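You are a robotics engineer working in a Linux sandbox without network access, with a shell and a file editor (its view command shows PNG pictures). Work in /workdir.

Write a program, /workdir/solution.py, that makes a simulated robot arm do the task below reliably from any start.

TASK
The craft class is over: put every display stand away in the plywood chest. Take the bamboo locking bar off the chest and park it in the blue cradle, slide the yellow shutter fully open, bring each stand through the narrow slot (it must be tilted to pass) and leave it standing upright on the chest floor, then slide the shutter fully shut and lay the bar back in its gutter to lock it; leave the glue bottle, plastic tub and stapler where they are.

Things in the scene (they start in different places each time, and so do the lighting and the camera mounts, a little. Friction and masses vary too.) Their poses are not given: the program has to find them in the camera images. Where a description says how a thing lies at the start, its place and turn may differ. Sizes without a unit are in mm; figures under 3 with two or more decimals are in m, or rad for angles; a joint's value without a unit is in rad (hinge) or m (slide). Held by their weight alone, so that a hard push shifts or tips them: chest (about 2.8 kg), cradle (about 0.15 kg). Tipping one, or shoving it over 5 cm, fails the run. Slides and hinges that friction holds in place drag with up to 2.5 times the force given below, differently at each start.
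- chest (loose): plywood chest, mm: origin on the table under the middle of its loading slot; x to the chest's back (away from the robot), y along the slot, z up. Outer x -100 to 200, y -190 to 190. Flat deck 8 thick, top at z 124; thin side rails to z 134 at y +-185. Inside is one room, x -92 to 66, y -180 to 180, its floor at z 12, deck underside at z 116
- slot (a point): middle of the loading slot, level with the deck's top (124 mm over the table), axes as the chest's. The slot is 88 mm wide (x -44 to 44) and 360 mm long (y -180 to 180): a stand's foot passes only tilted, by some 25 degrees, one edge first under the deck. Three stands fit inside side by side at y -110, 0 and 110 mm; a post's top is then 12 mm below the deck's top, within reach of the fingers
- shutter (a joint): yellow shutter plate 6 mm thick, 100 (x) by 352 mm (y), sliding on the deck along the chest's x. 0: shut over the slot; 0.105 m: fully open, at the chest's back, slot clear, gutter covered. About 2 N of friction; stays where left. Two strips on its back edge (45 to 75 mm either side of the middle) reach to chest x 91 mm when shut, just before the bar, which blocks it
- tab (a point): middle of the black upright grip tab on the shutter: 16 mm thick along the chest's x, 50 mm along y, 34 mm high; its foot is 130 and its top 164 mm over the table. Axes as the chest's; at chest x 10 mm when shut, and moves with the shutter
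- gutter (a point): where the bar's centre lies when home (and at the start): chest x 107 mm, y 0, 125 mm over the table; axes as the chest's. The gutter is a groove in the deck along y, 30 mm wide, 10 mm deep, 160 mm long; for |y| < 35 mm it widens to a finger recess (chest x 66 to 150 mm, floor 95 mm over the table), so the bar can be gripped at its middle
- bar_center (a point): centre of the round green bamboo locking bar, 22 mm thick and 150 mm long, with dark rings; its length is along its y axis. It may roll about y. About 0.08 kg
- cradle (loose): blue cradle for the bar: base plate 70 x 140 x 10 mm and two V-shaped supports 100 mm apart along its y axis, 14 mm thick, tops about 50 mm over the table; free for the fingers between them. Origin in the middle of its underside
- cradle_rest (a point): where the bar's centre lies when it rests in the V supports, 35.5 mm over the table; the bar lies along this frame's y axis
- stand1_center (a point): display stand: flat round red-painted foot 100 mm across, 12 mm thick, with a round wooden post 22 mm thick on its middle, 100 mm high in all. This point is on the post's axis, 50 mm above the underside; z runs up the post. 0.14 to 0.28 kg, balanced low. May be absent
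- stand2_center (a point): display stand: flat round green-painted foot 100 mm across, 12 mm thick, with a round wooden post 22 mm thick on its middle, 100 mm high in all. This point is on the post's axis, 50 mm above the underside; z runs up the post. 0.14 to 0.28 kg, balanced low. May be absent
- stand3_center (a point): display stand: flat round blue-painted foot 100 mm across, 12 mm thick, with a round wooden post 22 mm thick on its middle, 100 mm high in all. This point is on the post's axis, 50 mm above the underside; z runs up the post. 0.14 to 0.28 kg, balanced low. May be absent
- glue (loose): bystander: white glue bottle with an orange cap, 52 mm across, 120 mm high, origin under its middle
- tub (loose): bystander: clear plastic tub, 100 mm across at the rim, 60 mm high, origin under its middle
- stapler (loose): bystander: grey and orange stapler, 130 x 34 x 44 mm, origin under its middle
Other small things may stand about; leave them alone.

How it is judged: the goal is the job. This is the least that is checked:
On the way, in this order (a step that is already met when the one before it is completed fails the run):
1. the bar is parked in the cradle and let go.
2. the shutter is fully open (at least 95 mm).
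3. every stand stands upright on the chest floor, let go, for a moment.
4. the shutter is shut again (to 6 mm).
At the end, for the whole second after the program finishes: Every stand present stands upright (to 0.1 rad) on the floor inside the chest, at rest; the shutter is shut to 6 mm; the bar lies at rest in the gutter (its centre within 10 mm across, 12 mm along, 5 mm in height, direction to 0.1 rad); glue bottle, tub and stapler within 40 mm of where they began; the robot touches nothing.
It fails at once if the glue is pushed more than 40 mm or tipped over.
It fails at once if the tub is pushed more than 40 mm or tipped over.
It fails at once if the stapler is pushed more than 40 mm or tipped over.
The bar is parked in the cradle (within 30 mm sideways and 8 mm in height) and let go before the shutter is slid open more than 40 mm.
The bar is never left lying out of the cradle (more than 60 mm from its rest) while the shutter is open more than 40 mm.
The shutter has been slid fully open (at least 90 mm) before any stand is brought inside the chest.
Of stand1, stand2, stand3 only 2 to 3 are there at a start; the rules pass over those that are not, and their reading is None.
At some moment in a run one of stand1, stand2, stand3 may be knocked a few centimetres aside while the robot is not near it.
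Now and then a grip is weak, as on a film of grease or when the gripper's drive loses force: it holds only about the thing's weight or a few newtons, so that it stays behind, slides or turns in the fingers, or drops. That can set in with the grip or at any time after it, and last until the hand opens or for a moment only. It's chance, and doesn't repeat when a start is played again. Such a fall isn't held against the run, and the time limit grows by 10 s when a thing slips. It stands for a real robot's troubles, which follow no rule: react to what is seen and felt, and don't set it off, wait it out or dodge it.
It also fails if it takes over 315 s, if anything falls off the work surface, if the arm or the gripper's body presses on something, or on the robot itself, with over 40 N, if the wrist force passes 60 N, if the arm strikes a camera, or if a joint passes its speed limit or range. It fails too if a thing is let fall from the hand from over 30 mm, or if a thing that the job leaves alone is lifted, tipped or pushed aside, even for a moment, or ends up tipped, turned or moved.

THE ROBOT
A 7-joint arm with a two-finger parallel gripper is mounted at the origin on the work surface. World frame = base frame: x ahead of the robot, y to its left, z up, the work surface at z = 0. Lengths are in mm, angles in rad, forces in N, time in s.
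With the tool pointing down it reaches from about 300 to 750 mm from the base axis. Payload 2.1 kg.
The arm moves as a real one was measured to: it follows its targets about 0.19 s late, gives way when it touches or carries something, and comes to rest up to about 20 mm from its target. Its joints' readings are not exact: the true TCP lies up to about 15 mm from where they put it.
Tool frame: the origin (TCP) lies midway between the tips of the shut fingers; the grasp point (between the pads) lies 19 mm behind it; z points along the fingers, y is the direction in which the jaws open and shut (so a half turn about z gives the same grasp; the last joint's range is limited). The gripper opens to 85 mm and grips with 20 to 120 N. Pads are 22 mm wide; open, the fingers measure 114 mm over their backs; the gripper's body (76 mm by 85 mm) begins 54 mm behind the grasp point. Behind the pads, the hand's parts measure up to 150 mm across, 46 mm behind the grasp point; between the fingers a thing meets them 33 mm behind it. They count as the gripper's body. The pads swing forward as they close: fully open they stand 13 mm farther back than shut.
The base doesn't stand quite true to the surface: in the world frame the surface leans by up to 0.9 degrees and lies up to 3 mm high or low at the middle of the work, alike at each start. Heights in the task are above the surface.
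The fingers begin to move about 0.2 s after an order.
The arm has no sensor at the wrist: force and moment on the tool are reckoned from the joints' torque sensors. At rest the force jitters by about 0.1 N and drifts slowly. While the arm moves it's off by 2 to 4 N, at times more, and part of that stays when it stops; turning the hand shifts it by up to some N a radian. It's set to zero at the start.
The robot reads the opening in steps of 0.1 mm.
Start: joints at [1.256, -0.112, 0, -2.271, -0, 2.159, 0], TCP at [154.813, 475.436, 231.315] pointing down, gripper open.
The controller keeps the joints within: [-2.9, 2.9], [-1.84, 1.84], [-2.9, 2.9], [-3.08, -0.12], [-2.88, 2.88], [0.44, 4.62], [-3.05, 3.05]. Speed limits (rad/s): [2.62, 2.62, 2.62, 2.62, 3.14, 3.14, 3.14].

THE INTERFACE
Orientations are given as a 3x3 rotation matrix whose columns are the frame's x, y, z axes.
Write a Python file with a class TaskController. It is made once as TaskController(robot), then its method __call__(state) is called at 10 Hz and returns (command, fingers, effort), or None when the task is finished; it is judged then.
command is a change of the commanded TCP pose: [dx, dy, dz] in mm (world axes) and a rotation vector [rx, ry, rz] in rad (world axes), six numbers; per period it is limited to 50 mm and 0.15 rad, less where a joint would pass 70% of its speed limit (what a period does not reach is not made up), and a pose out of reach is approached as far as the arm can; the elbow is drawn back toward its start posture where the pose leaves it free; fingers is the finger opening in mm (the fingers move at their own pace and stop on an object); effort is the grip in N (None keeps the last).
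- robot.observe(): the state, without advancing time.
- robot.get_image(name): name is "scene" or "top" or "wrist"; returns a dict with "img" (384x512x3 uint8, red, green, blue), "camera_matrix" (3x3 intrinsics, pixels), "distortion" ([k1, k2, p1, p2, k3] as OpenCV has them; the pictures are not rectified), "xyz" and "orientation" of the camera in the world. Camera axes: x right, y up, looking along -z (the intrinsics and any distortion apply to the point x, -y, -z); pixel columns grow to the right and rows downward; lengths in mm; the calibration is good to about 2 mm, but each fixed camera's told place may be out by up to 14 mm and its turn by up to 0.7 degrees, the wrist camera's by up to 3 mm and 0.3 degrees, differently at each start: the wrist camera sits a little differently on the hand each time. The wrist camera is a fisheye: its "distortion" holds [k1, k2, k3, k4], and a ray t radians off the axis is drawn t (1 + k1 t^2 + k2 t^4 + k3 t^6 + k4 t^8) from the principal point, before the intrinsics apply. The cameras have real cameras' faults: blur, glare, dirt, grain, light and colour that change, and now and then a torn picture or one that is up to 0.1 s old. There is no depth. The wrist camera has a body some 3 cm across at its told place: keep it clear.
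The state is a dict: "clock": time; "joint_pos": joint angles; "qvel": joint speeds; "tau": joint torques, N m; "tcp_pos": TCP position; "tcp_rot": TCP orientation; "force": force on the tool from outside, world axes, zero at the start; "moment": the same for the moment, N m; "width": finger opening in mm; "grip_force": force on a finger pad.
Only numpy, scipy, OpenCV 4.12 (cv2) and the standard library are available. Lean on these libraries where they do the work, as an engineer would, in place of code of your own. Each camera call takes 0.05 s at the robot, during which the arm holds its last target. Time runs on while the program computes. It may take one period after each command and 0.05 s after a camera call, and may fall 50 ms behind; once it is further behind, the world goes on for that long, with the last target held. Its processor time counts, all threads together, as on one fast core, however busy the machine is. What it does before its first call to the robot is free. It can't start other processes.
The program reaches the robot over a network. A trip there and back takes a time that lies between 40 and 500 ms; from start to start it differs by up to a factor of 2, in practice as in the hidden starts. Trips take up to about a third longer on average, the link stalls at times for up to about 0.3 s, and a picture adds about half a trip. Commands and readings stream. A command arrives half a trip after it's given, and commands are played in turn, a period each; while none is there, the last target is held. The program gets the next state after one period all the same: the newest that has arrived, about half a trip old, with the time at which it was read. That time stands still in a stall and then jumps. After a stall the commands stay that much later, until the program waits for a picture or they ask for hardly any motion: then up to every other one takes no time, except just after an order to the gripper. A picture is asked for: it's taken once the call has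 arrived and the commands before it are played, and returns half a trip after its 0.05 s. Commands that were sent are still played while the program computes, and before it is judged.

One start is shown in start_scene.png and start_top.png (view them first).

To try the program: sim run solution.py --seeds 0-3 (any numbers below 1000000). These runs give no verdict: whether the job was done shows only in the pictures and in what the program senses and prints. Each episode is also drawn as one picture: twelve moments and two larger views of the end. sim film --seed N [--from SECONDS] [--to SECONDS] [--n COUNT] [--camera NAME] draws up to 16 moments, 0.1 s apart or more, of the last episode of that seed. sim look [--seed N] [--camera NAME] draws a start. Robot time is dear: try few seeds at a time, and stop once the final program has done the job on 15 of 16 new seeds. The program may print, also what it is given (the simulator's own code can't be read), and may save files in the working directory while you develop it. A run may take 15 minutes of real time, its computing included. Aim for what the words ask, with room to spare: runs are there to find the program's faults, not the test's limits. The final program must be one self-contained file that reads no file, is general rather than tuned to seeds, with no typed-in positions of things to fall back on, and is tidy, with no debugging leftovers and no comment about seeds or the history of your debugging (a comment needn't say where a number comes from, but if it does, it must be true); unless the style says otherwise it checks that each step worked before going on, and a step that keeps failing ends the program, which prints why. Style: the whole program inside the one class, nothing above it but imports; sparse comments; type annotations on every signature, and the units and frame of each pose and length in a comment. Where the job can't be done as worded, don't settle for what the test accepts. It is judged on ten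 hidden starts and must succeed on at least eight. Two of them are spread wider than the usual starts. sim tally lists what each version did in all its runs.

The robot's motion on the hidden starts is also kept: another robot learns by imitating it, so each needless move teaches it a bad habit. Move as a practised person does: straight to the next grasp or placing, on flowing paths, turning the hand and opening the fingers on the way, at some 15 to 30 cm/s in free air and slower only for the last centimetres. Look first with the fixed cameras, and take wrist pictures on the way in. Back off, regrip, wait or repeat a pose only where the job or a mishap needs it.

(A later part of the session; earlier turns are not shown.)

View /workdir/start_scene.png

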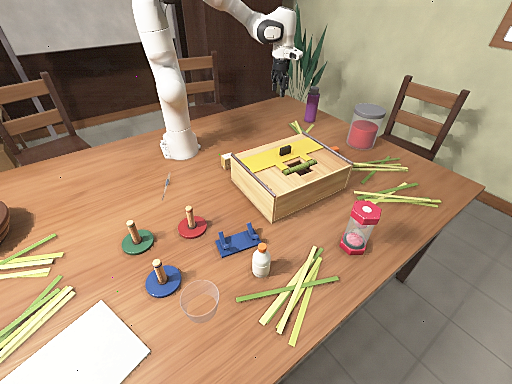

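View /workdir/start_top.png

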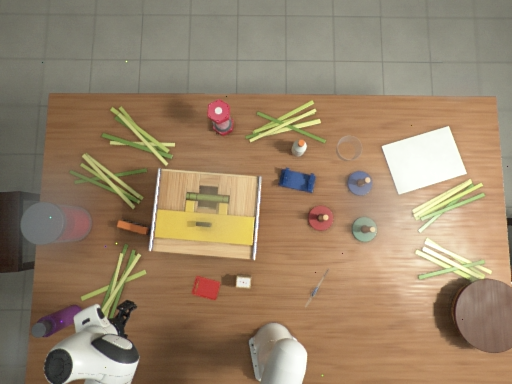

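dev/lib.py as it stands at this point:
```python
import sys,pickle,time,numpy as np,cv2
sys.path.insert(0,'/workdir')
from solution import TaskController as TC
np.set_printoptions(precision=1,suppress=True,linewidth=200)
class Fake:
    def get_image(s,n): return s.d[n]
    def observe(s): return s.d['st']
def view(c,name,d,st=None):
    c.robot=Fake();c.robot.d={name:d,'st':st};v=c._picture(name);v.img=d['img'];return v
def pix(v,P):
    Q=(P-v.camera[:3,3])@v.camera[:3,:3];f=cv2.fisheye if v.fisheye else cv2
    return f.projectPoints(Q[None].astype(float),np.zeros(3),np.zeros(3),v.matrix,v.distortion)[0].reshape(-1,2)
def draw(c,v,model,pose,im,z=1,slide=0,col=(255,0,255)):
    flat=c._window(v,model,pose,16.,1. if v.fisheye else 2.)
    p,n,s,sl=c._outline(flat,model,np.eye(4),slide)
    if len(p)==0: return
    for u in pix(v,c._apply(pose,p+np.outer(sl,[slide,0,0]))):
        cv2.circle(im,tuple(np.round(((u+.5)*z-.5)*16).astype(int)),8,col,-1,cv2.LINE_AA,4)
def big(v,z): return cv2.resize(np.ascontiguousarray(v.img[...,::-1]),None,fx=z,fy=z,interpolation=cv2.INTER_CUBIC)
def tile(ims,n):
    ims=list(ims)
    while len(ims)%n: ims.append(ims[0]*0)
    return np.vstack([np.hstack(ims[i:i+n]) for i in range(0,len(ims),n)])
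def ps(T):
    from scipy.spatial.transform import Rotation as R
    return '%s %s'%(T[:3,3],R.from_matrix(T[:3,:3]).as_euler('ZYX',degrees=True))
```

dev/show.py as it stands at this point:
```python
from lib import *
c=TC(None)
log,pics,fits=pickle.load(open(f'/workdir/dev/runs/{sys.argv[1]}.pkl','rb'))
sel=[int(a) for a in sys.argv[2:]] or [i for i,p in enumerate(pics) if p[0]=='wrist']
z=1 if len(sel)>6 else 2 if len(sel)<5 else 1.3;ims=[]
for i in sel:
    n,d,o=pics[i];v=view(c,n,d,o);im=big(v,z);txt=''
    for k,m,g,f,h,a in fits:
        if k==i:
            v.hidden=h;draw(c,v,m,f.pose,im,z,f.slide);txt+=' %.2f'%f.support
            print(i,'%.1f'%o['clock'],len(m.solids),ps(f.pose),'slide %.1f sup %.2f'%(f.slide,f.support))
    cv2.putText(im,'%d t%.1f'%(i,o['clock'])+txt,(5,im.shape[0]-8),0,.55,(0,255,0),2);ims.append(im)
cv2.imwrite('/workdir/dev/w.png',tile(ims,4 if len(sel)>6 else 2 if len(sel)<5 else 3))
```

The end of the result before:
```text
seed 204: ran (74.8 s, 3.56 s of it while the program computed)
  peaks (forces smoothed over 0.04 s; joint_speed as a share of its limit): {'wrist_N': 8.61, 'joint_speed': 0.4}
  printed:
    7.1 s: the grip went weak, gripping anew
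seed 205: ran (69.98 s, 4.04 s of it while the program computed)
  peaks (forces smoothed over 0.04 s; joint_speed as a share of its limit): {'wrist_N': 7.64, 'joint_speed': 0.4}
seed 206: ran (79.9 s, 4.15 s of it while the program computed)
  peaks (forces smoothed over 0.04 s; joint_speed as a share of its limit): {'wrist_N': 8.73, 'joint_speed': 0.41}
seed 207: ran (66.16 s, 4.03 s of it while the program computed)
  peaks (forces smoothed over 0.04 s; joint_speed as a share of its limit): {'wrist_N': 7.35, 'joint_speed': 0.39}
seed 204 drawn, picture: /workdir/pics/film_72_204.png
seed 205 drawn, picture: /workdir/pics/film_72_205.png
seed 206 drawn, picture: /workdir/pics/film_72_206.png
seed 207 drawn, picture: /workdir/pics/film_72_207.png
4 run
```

```bash
cd /workdir; cat > dev/ends.py <<'E'
import cv2,sys,glob,numpy as np
rows=[]
for s in sys.argv[1:]:
    f=max(glob.glob(f'/workdir/pics/film_*_{s}.png'),key=lambda p:int(p.split('_')[1]));im=cv2.imread(f)
    a=np.vstack([im[0:225,0:300],im[450:675,900:1200]]);b=np.vstack([im[450:675,0:300],im[450:675,300:600]])
    r=np.hstack([a,b,im[675:1125]]);cv2.putText(r,s,(10,440),0,1,(0,255,0),2);rows.append(r)
cv2.imwrite('/workdir/dev/w.png',np.vstack(rows))
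E
python3 dev/ends.py 204 205 206 207; cp dev/w.png dev/e1.png; sim run solution.py --seeds 208-211
```

View /workdir/dev/e1.png

```text
seed 208: ran (72.14 s, 4.03 s of it while the program computed)
  peaks (forces smoothed over 0.04 s; joint_speed as a share of its limit): {'wrist_N': 6.94, 'joint_speed': 0.38}
  printed:
    37.6 s: the grip went weak, gripping anew
    40.7 s: the grip went weak, gripping anew
seed 209: ran (70.08 s, 4.12 s of it while the program computed)
  peaks (forces smoothed over 0.04 s; joint_speed as a share of its limit): {'wrist_N': 7.57, 'joint_speed': 0.4}
seed 210: ran (69.28 s, 7.83 s of it while the program computed)
  peaks (forces smoothed over 0.04 s; joint_speed as a share of its limit): {'wrist_N': 39.47, 'joint_speed': 0.48}
  printed:
    47.2 s, trying to stow a stand: the way was blocked
    57.8 s, trying to stow a stand: the stand is not where it was
    Stopped at 66.5 s: a stand is nowhere to be seen upright
seed 211: ran (66.16 s, 3.88 s of it while the program computed)
  peaks (forces smoothed over 0.04 s; joint_speed as a share of its limit): {'wrist_N': 7.87, 'joint_speed': 0.39}
seed 208 drawn, picture: /workdir/pics/film_76_208.png
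seed 209 drawn, picture: /workdir/pics/film_76_209.png
seed 210 drawn, picture: /workdir/pics/film_76_210.png
seed 211 drawn, picture: /workdir/pics/film_76_211.png
4 run
```

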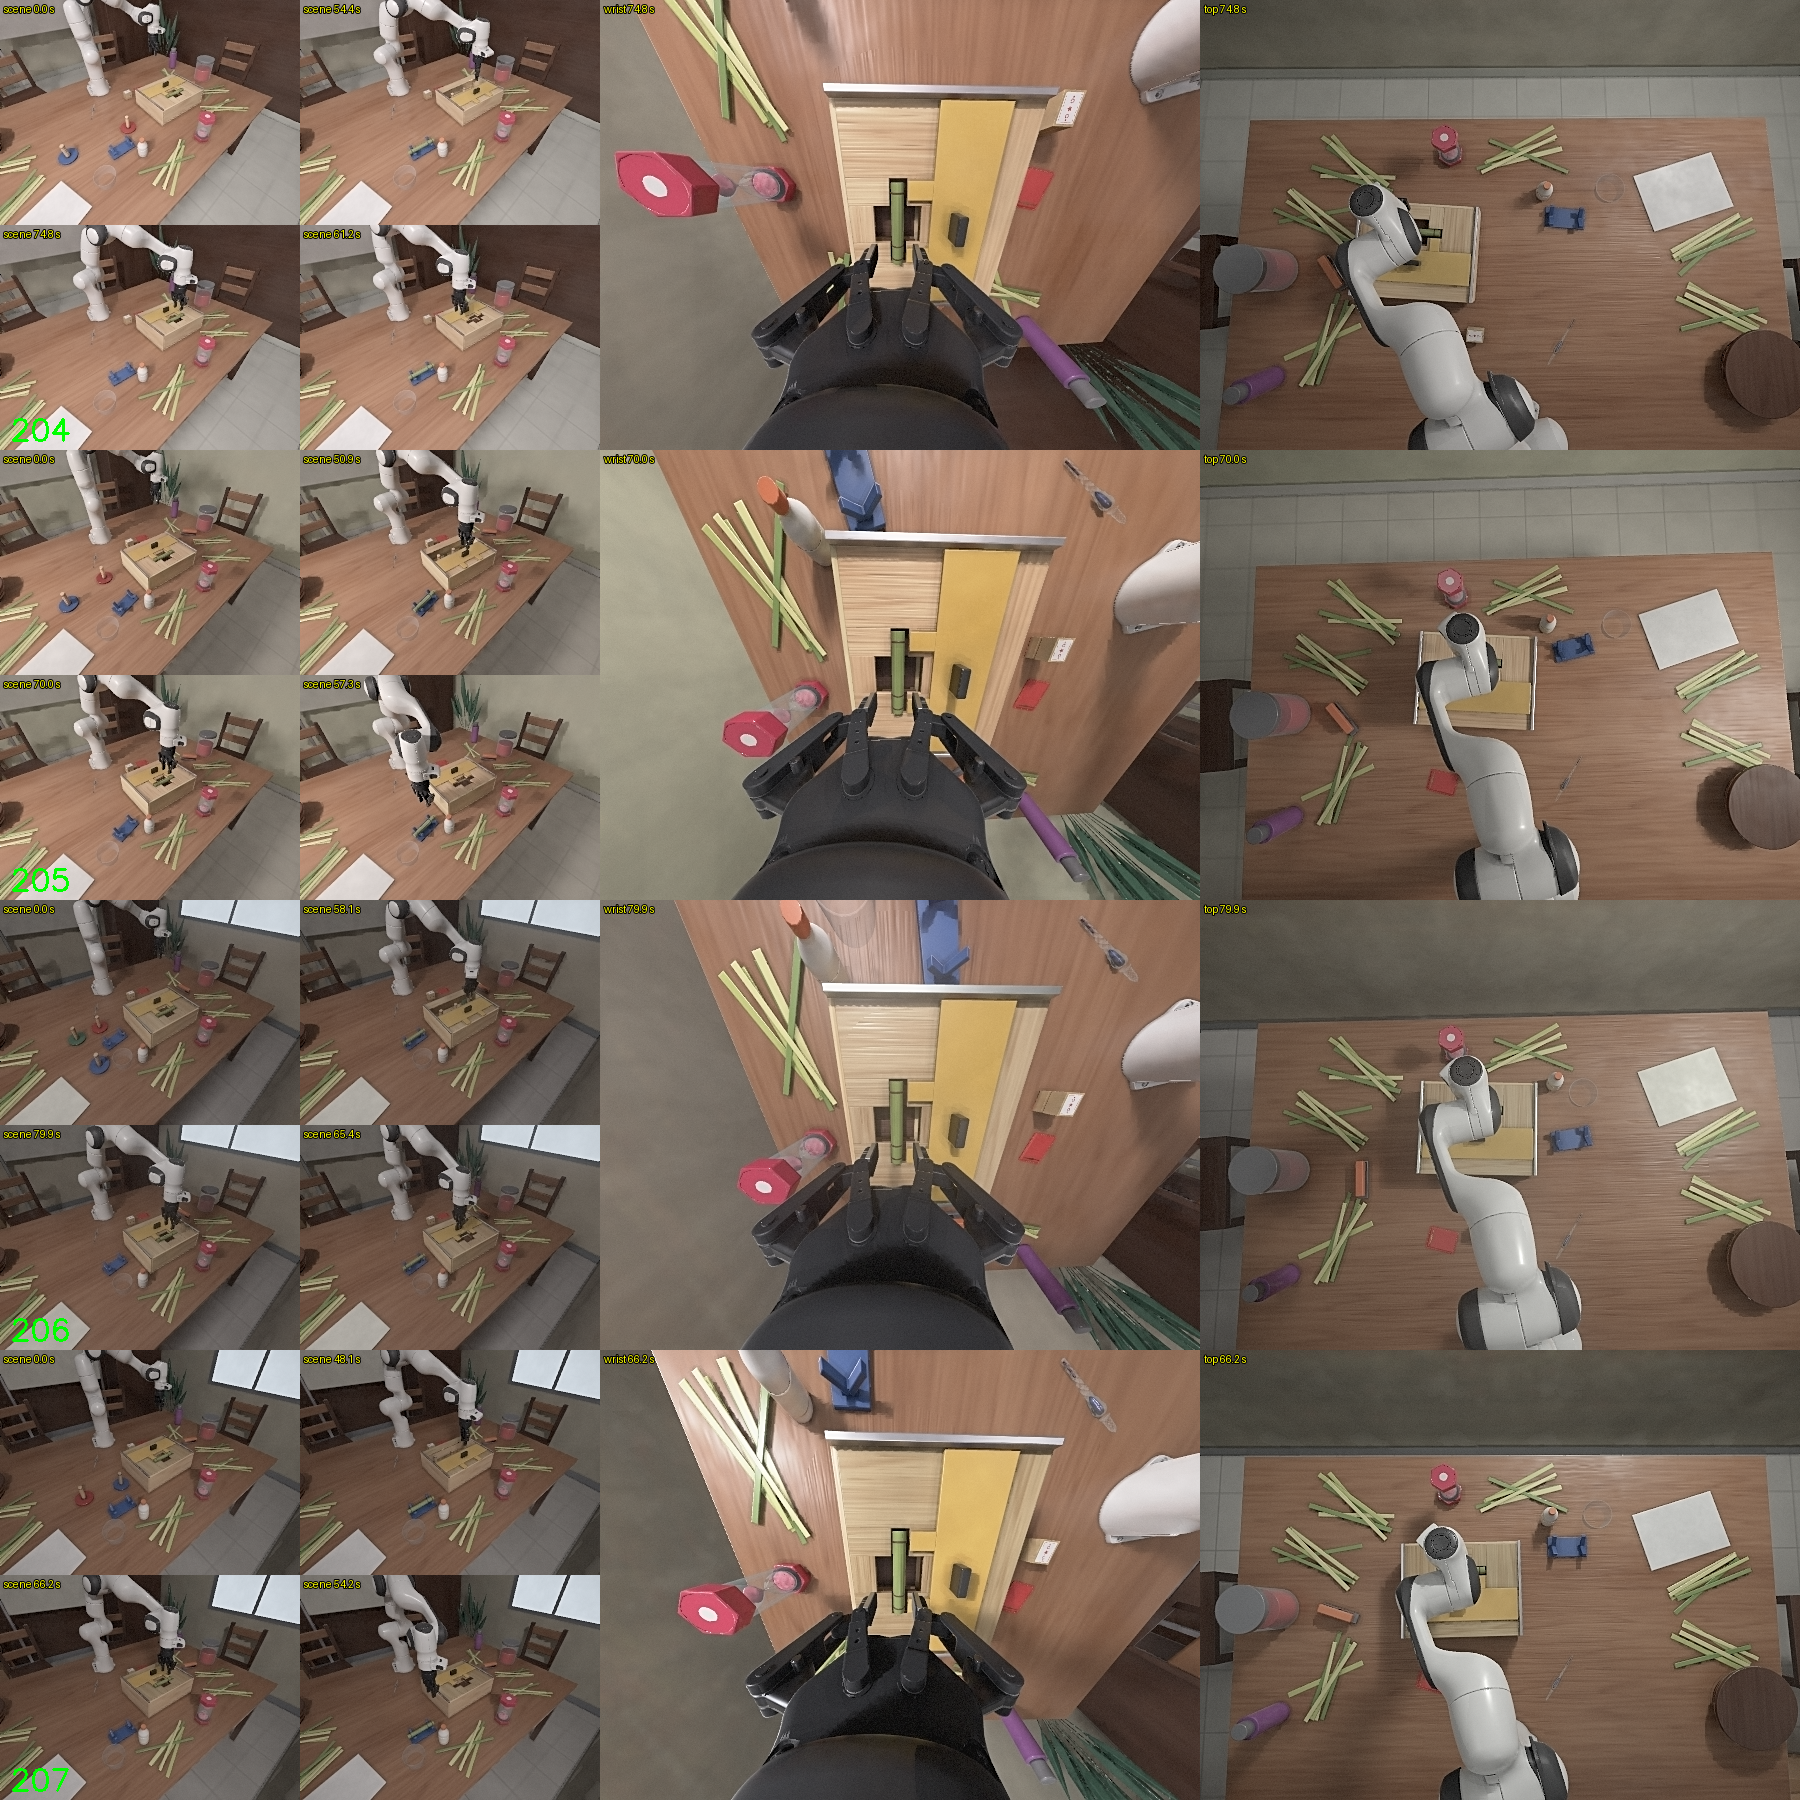

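```bash
cd /workdir; sim film --seed 210 --from 39 --to 48 --n 16 --camera scene; sim film --seed 210 --from 39 --to 48 --n 16 --camera wrist
```

View /workdir/pics/film_76_210.png

```text
picture: /workdir/pics/part_5_210.png
picture: /workdir/pics/part_6_210.png
```

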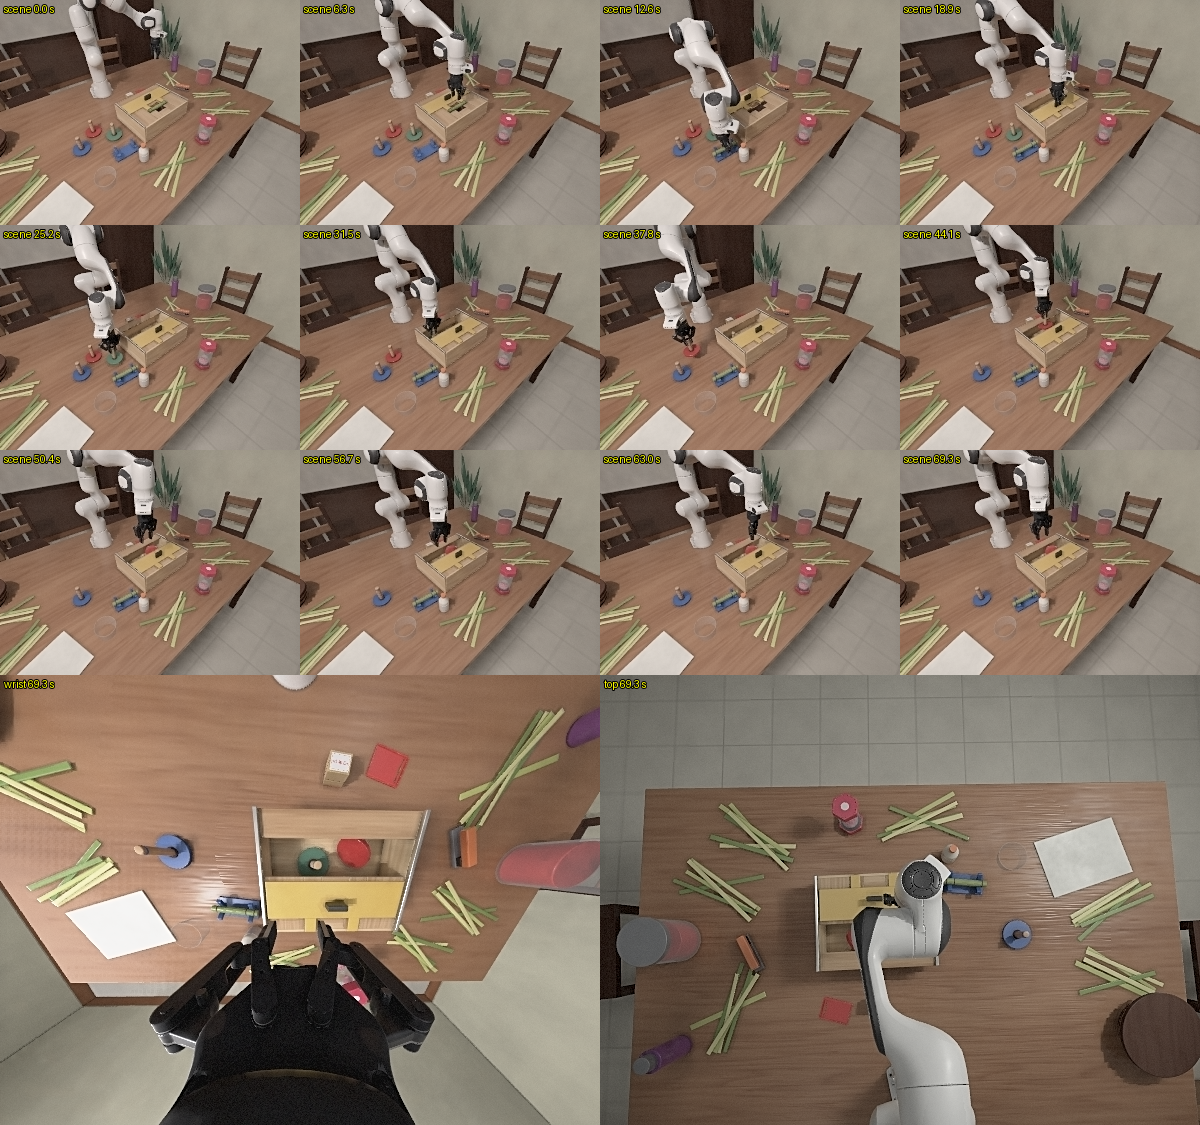

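View /workdir/pics/part_5_210.png

View /workdir/pics/part_6_210.png

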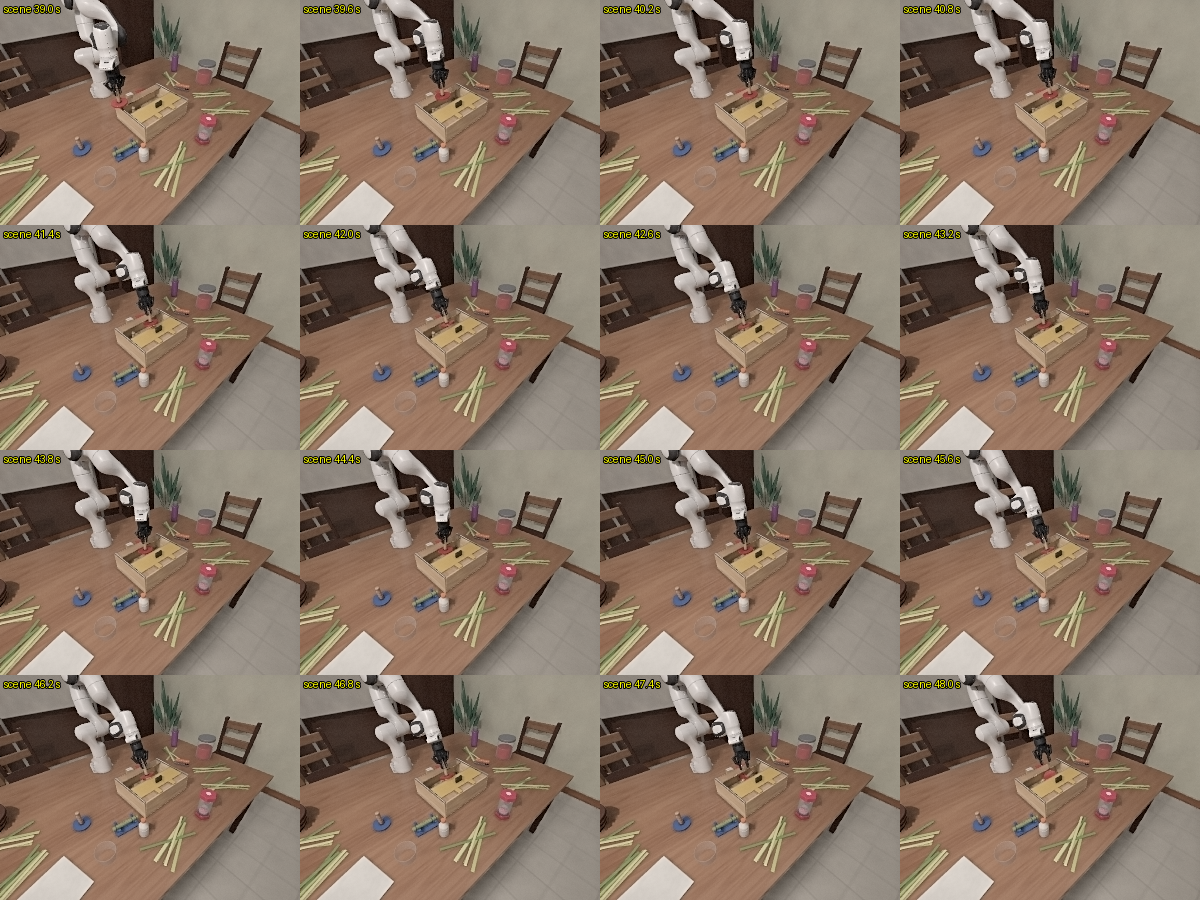

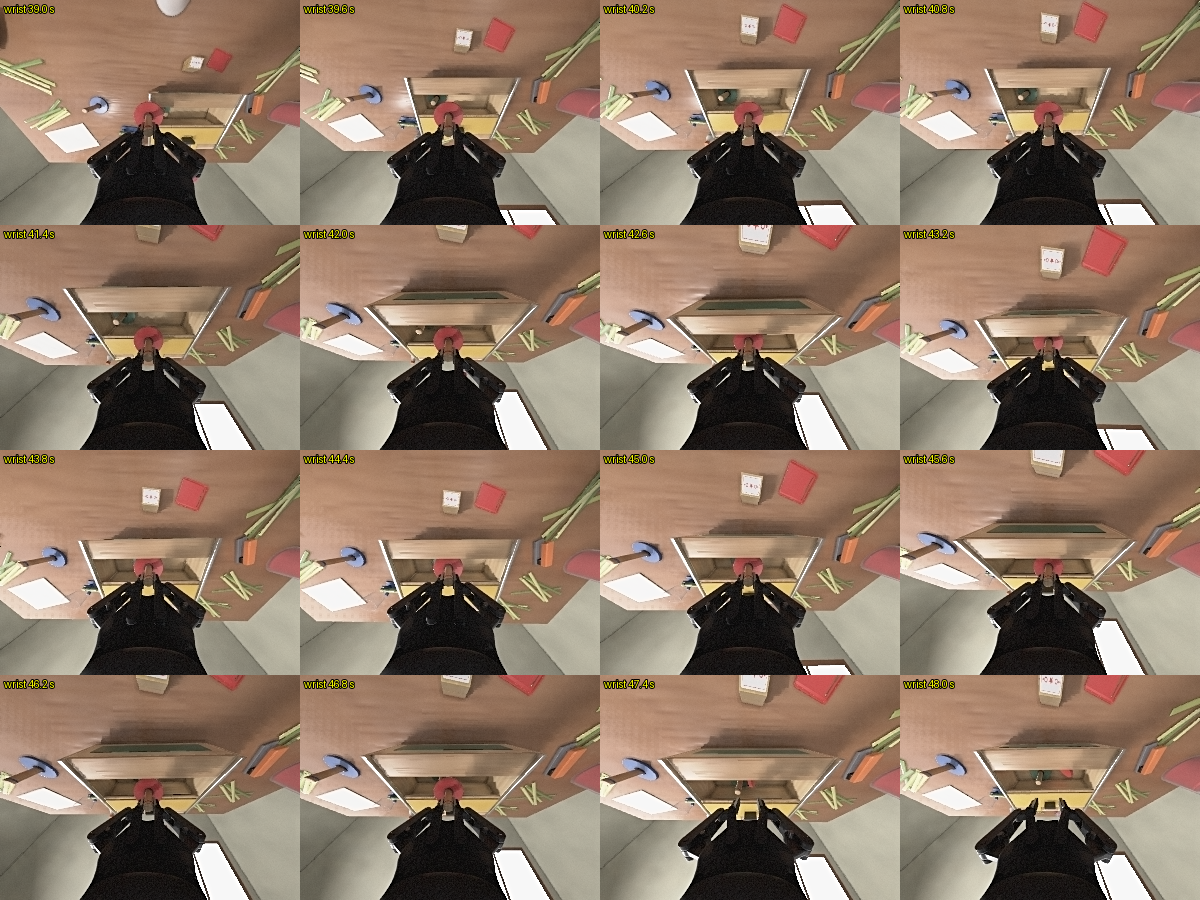

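```bash
cd /workdir; sim film --seed 210 --from 40.6 --to 41.6 --n 4 --camera wrist;  sim film --seed 210 --from 41.9 --to 42.8 --n 4 --camera wrist; sim film --seed 210 --from 43.1 --to 47.6 --n 4 --camera wrist; sim film --seed 210 --from 41 --to 48.5 --n 4 --camera top
```

```text
picture: /workdir/pics/part_7_210.png
picture: /workdir/pics/part_8_210.png
picture: /workdir/pics/part_9_210.png
picture: /workdir/pics/part_10_210.png
```

View /workdir/pics/part_7_210.png

View /workdir/pics/part_8_210.png

View /workdir/pics/part_9_210.png

View /workdir/pics/part_10_210.png

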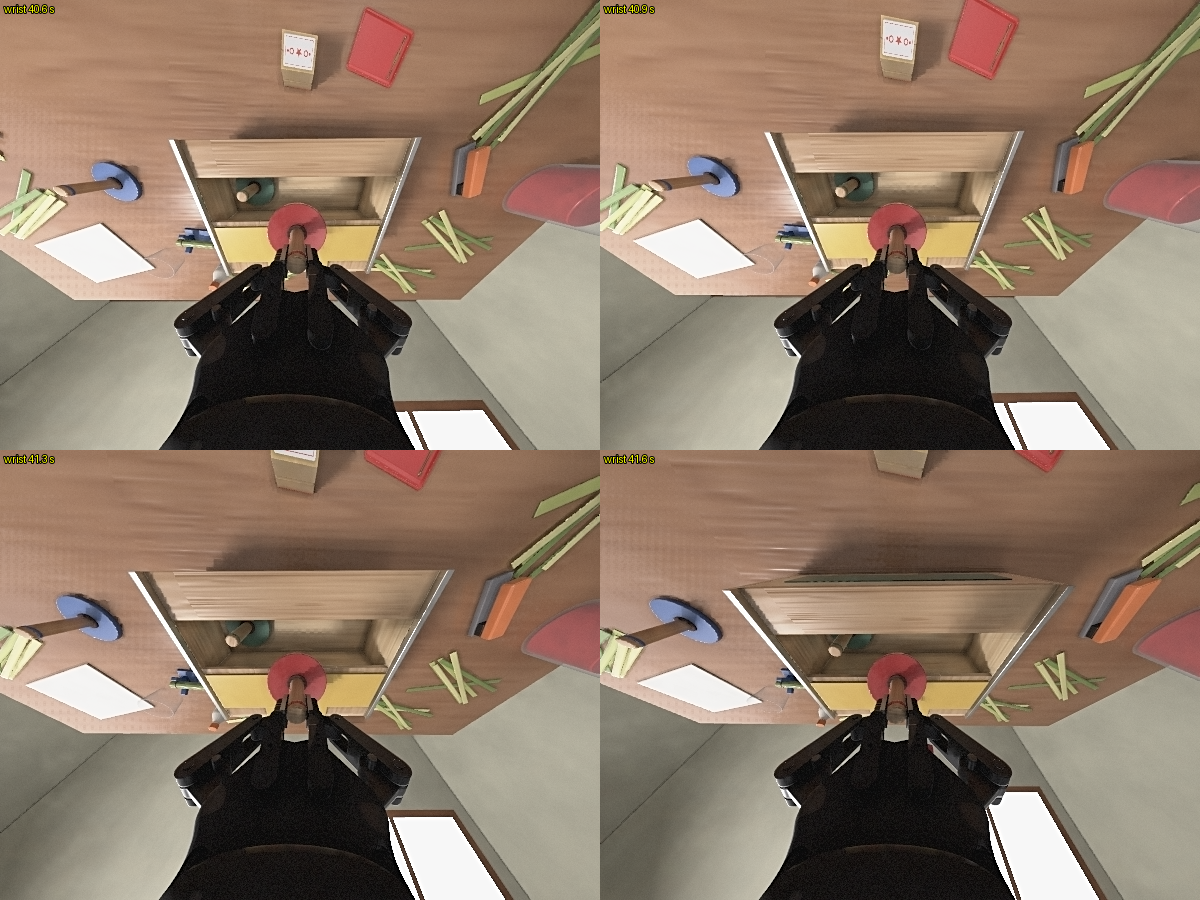

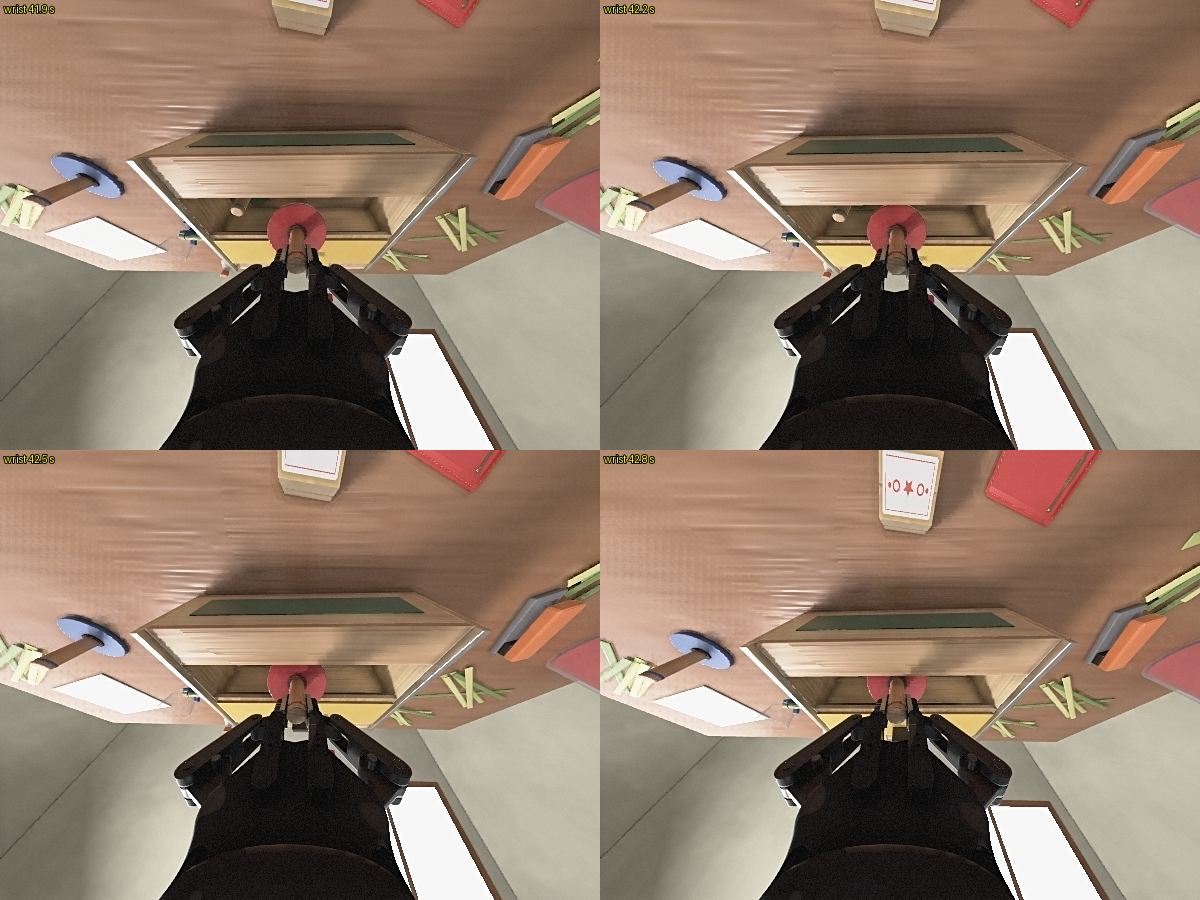

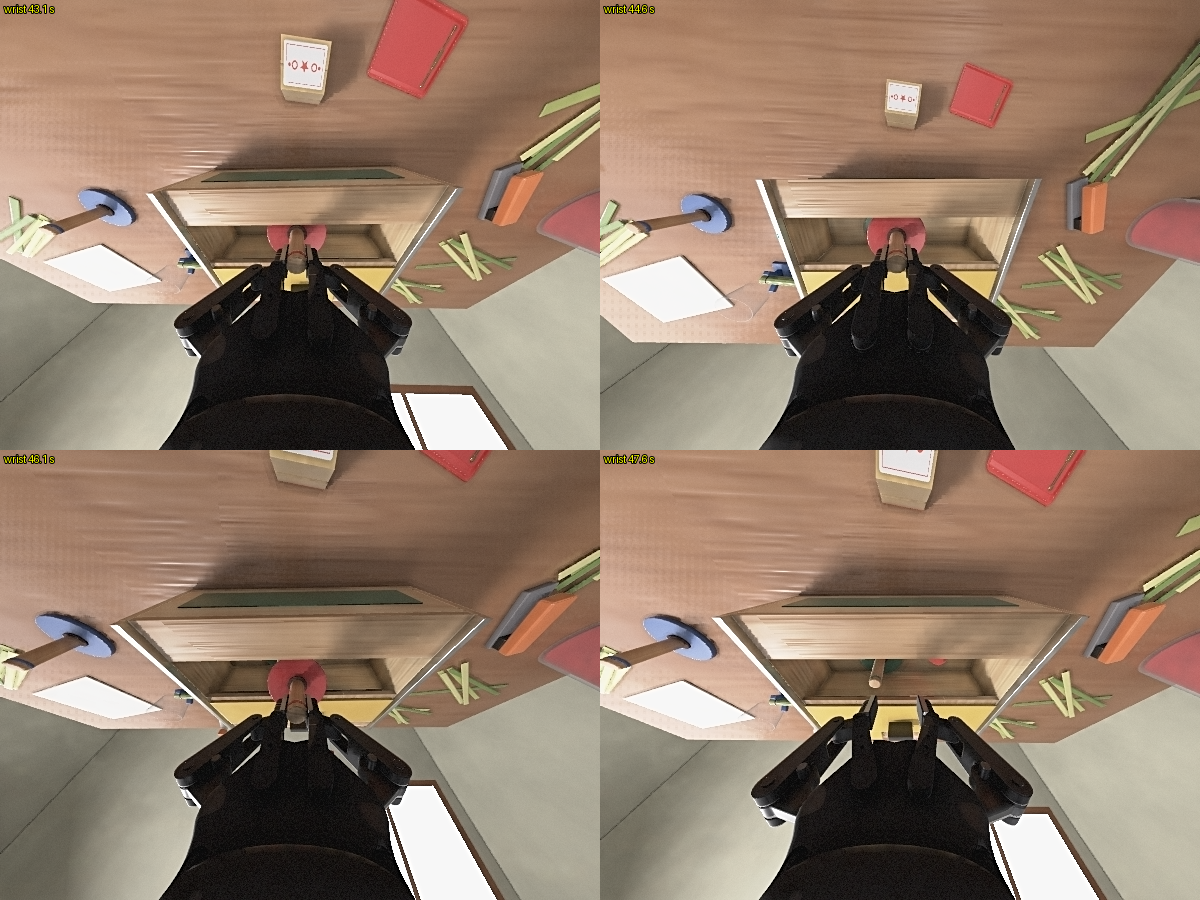

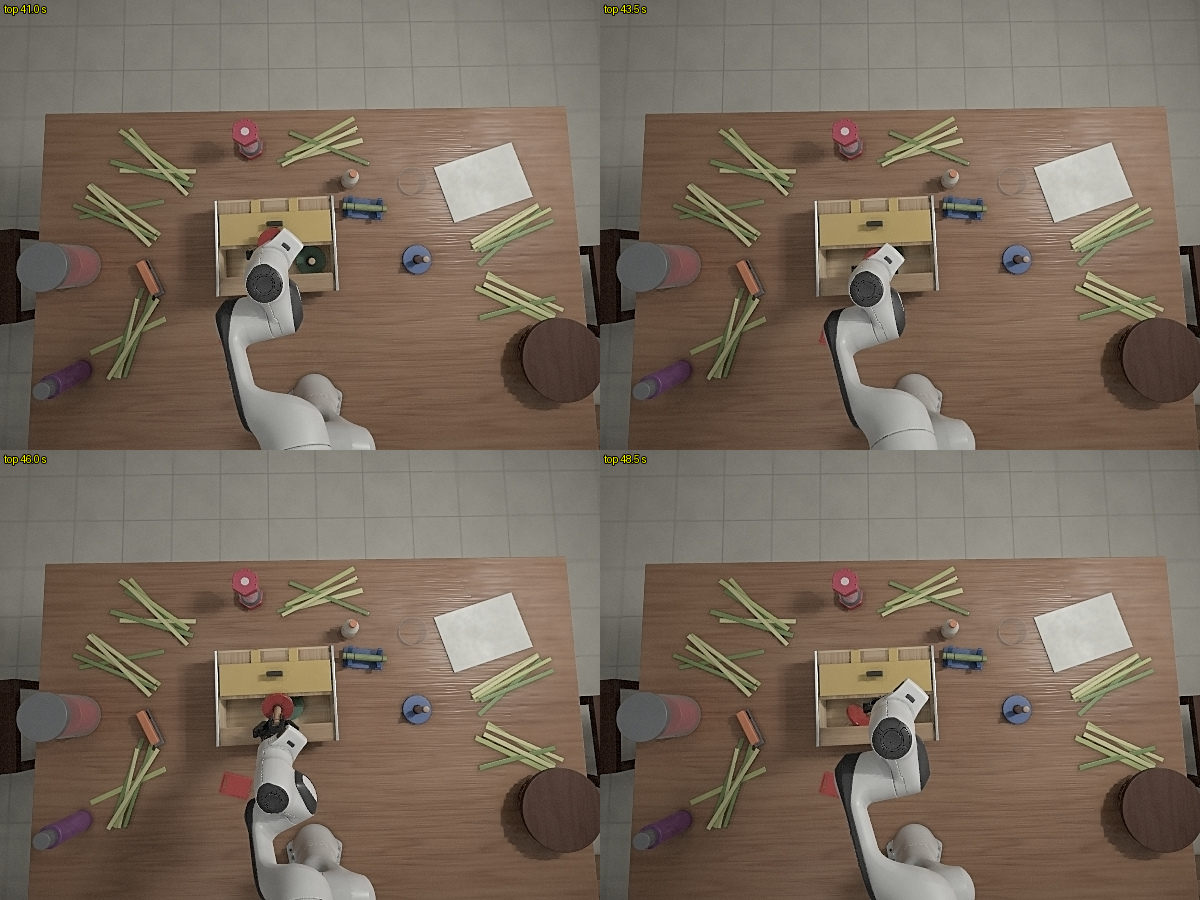

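```bash
cd /workdir/dev; python3 - <<'E'
from lib import *
for sd in [100,101,102,103,104,105,106,107,108,109,110]:
    log,pics,fits=pickle.load(open(f'runs/{sd}.pkl','rb'))
    i=0
    while i<len(log):
        if log[i]['w'].endswith('lower/move'):
            j=i
            while log[j]['w'].endswith('lower/move'): j+=1
            L=[l for l in log[i:j] if l['st']['tcp_pos'][2]>125]
            F=np.array([l['st']['force'] for l in L])-log[i]['st']['force'];E=np.array([l['err'][:3] for l in L])
            print(sd,len(L),'|F| %.1f Fz %.1f..%.1f ez %.1f..%.1f'%(np.linalg.norm(F,axis=1).max(),F[:,2].min(),F[:,2].max(),E[:,2].min(),E[:,2].max()))
            i=j
        i+=1
E
python3 ends.py 208 209 211
```

View /workdir/dev/w.png

```text
100 34 |F| 3.4 Fz -1.5..0.9 ez -6.7..8.8
100 34 |F| 3.8 Fz -2.8..1.3 ez -5.4..8.7
101 35 |F| 3.3 Fz -1.4..1.6 ez -10.2..7.8
101 35 |F| 4.3 Fz -0.9..2.8 ez -5.8..8.6
101 35 |F| 3.9 Fz -0.7..1.5 ez -4.9..7.3
102 38 |F| 3.8 Fz -1.2..2.3 ez -5.4..4.1
102 34 |F| 3.4 Fz -1.4..1.5 ez -5.6..7.9
102 34 |F| 3.4 Fz -0.2..2.2 ez -4.0..7.9
103 33 |F| 3.1 Fz -1.9..1.5 ez -6.3..8.4
103 35 |F| 3.8 Fz -1.1..1.3 ez -7.3..5.5
103 35 |F| 3.7 Fz -0.8..2.1 ez -4.4..6.2
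104 34 |F| 3.2 Fz -2.1..0.9 ez -6.3..8.0
104 35 |F| 4.6 Fz -2.8..1.3 ez -5.4..6.6
104 35 |F| 3.5 Fz -0.9..1.7 ez -4.4..8.4
105 33 |F| 3.8 Fz -0.9..2.1 ez -5.9..9.0
105 35 |F| 3.6 Fz -2.3..1.4 ez -5.5..6.2
106 34 |F| 3.0 Fz -1.1..2.7 ez -7.8..8.7
106 35 |F| 4.1 Fz -2.0..0.1 ez -5.4..8.5
107 34 |F| 5.4 Fz -0.6..4.7 ez -8.3..8.5
107 34 |F| 3.7 Fz -3.3..0.8 ez -5.7..8.8
107 35 |F| 3.8 Fz -1.4..2.9 ez -5.0..6.2
108 34 |F| 2.6 Fz -1.6..1.4 ez -9.0..7.8
108 34 |F| 3.1 Fz -0.8..3.1 ez -6.5..7.8
108 50 |F| 3.9 Fz -1.4..2.4 ez -7.9..4.7
109 34 |F| 4.1 Fz -1.9..1.7 ez -6.0..7.1
109 35 |F| 3.4 Fz -3.1..1.3 ez -4.2..7.2
110 35 |F| 3.4 Fz -0.6..2.0 ez -8.6..5.2
110 35 |F| 3.2 Fz -1.7..1.8 ez -6.0..8.3
```

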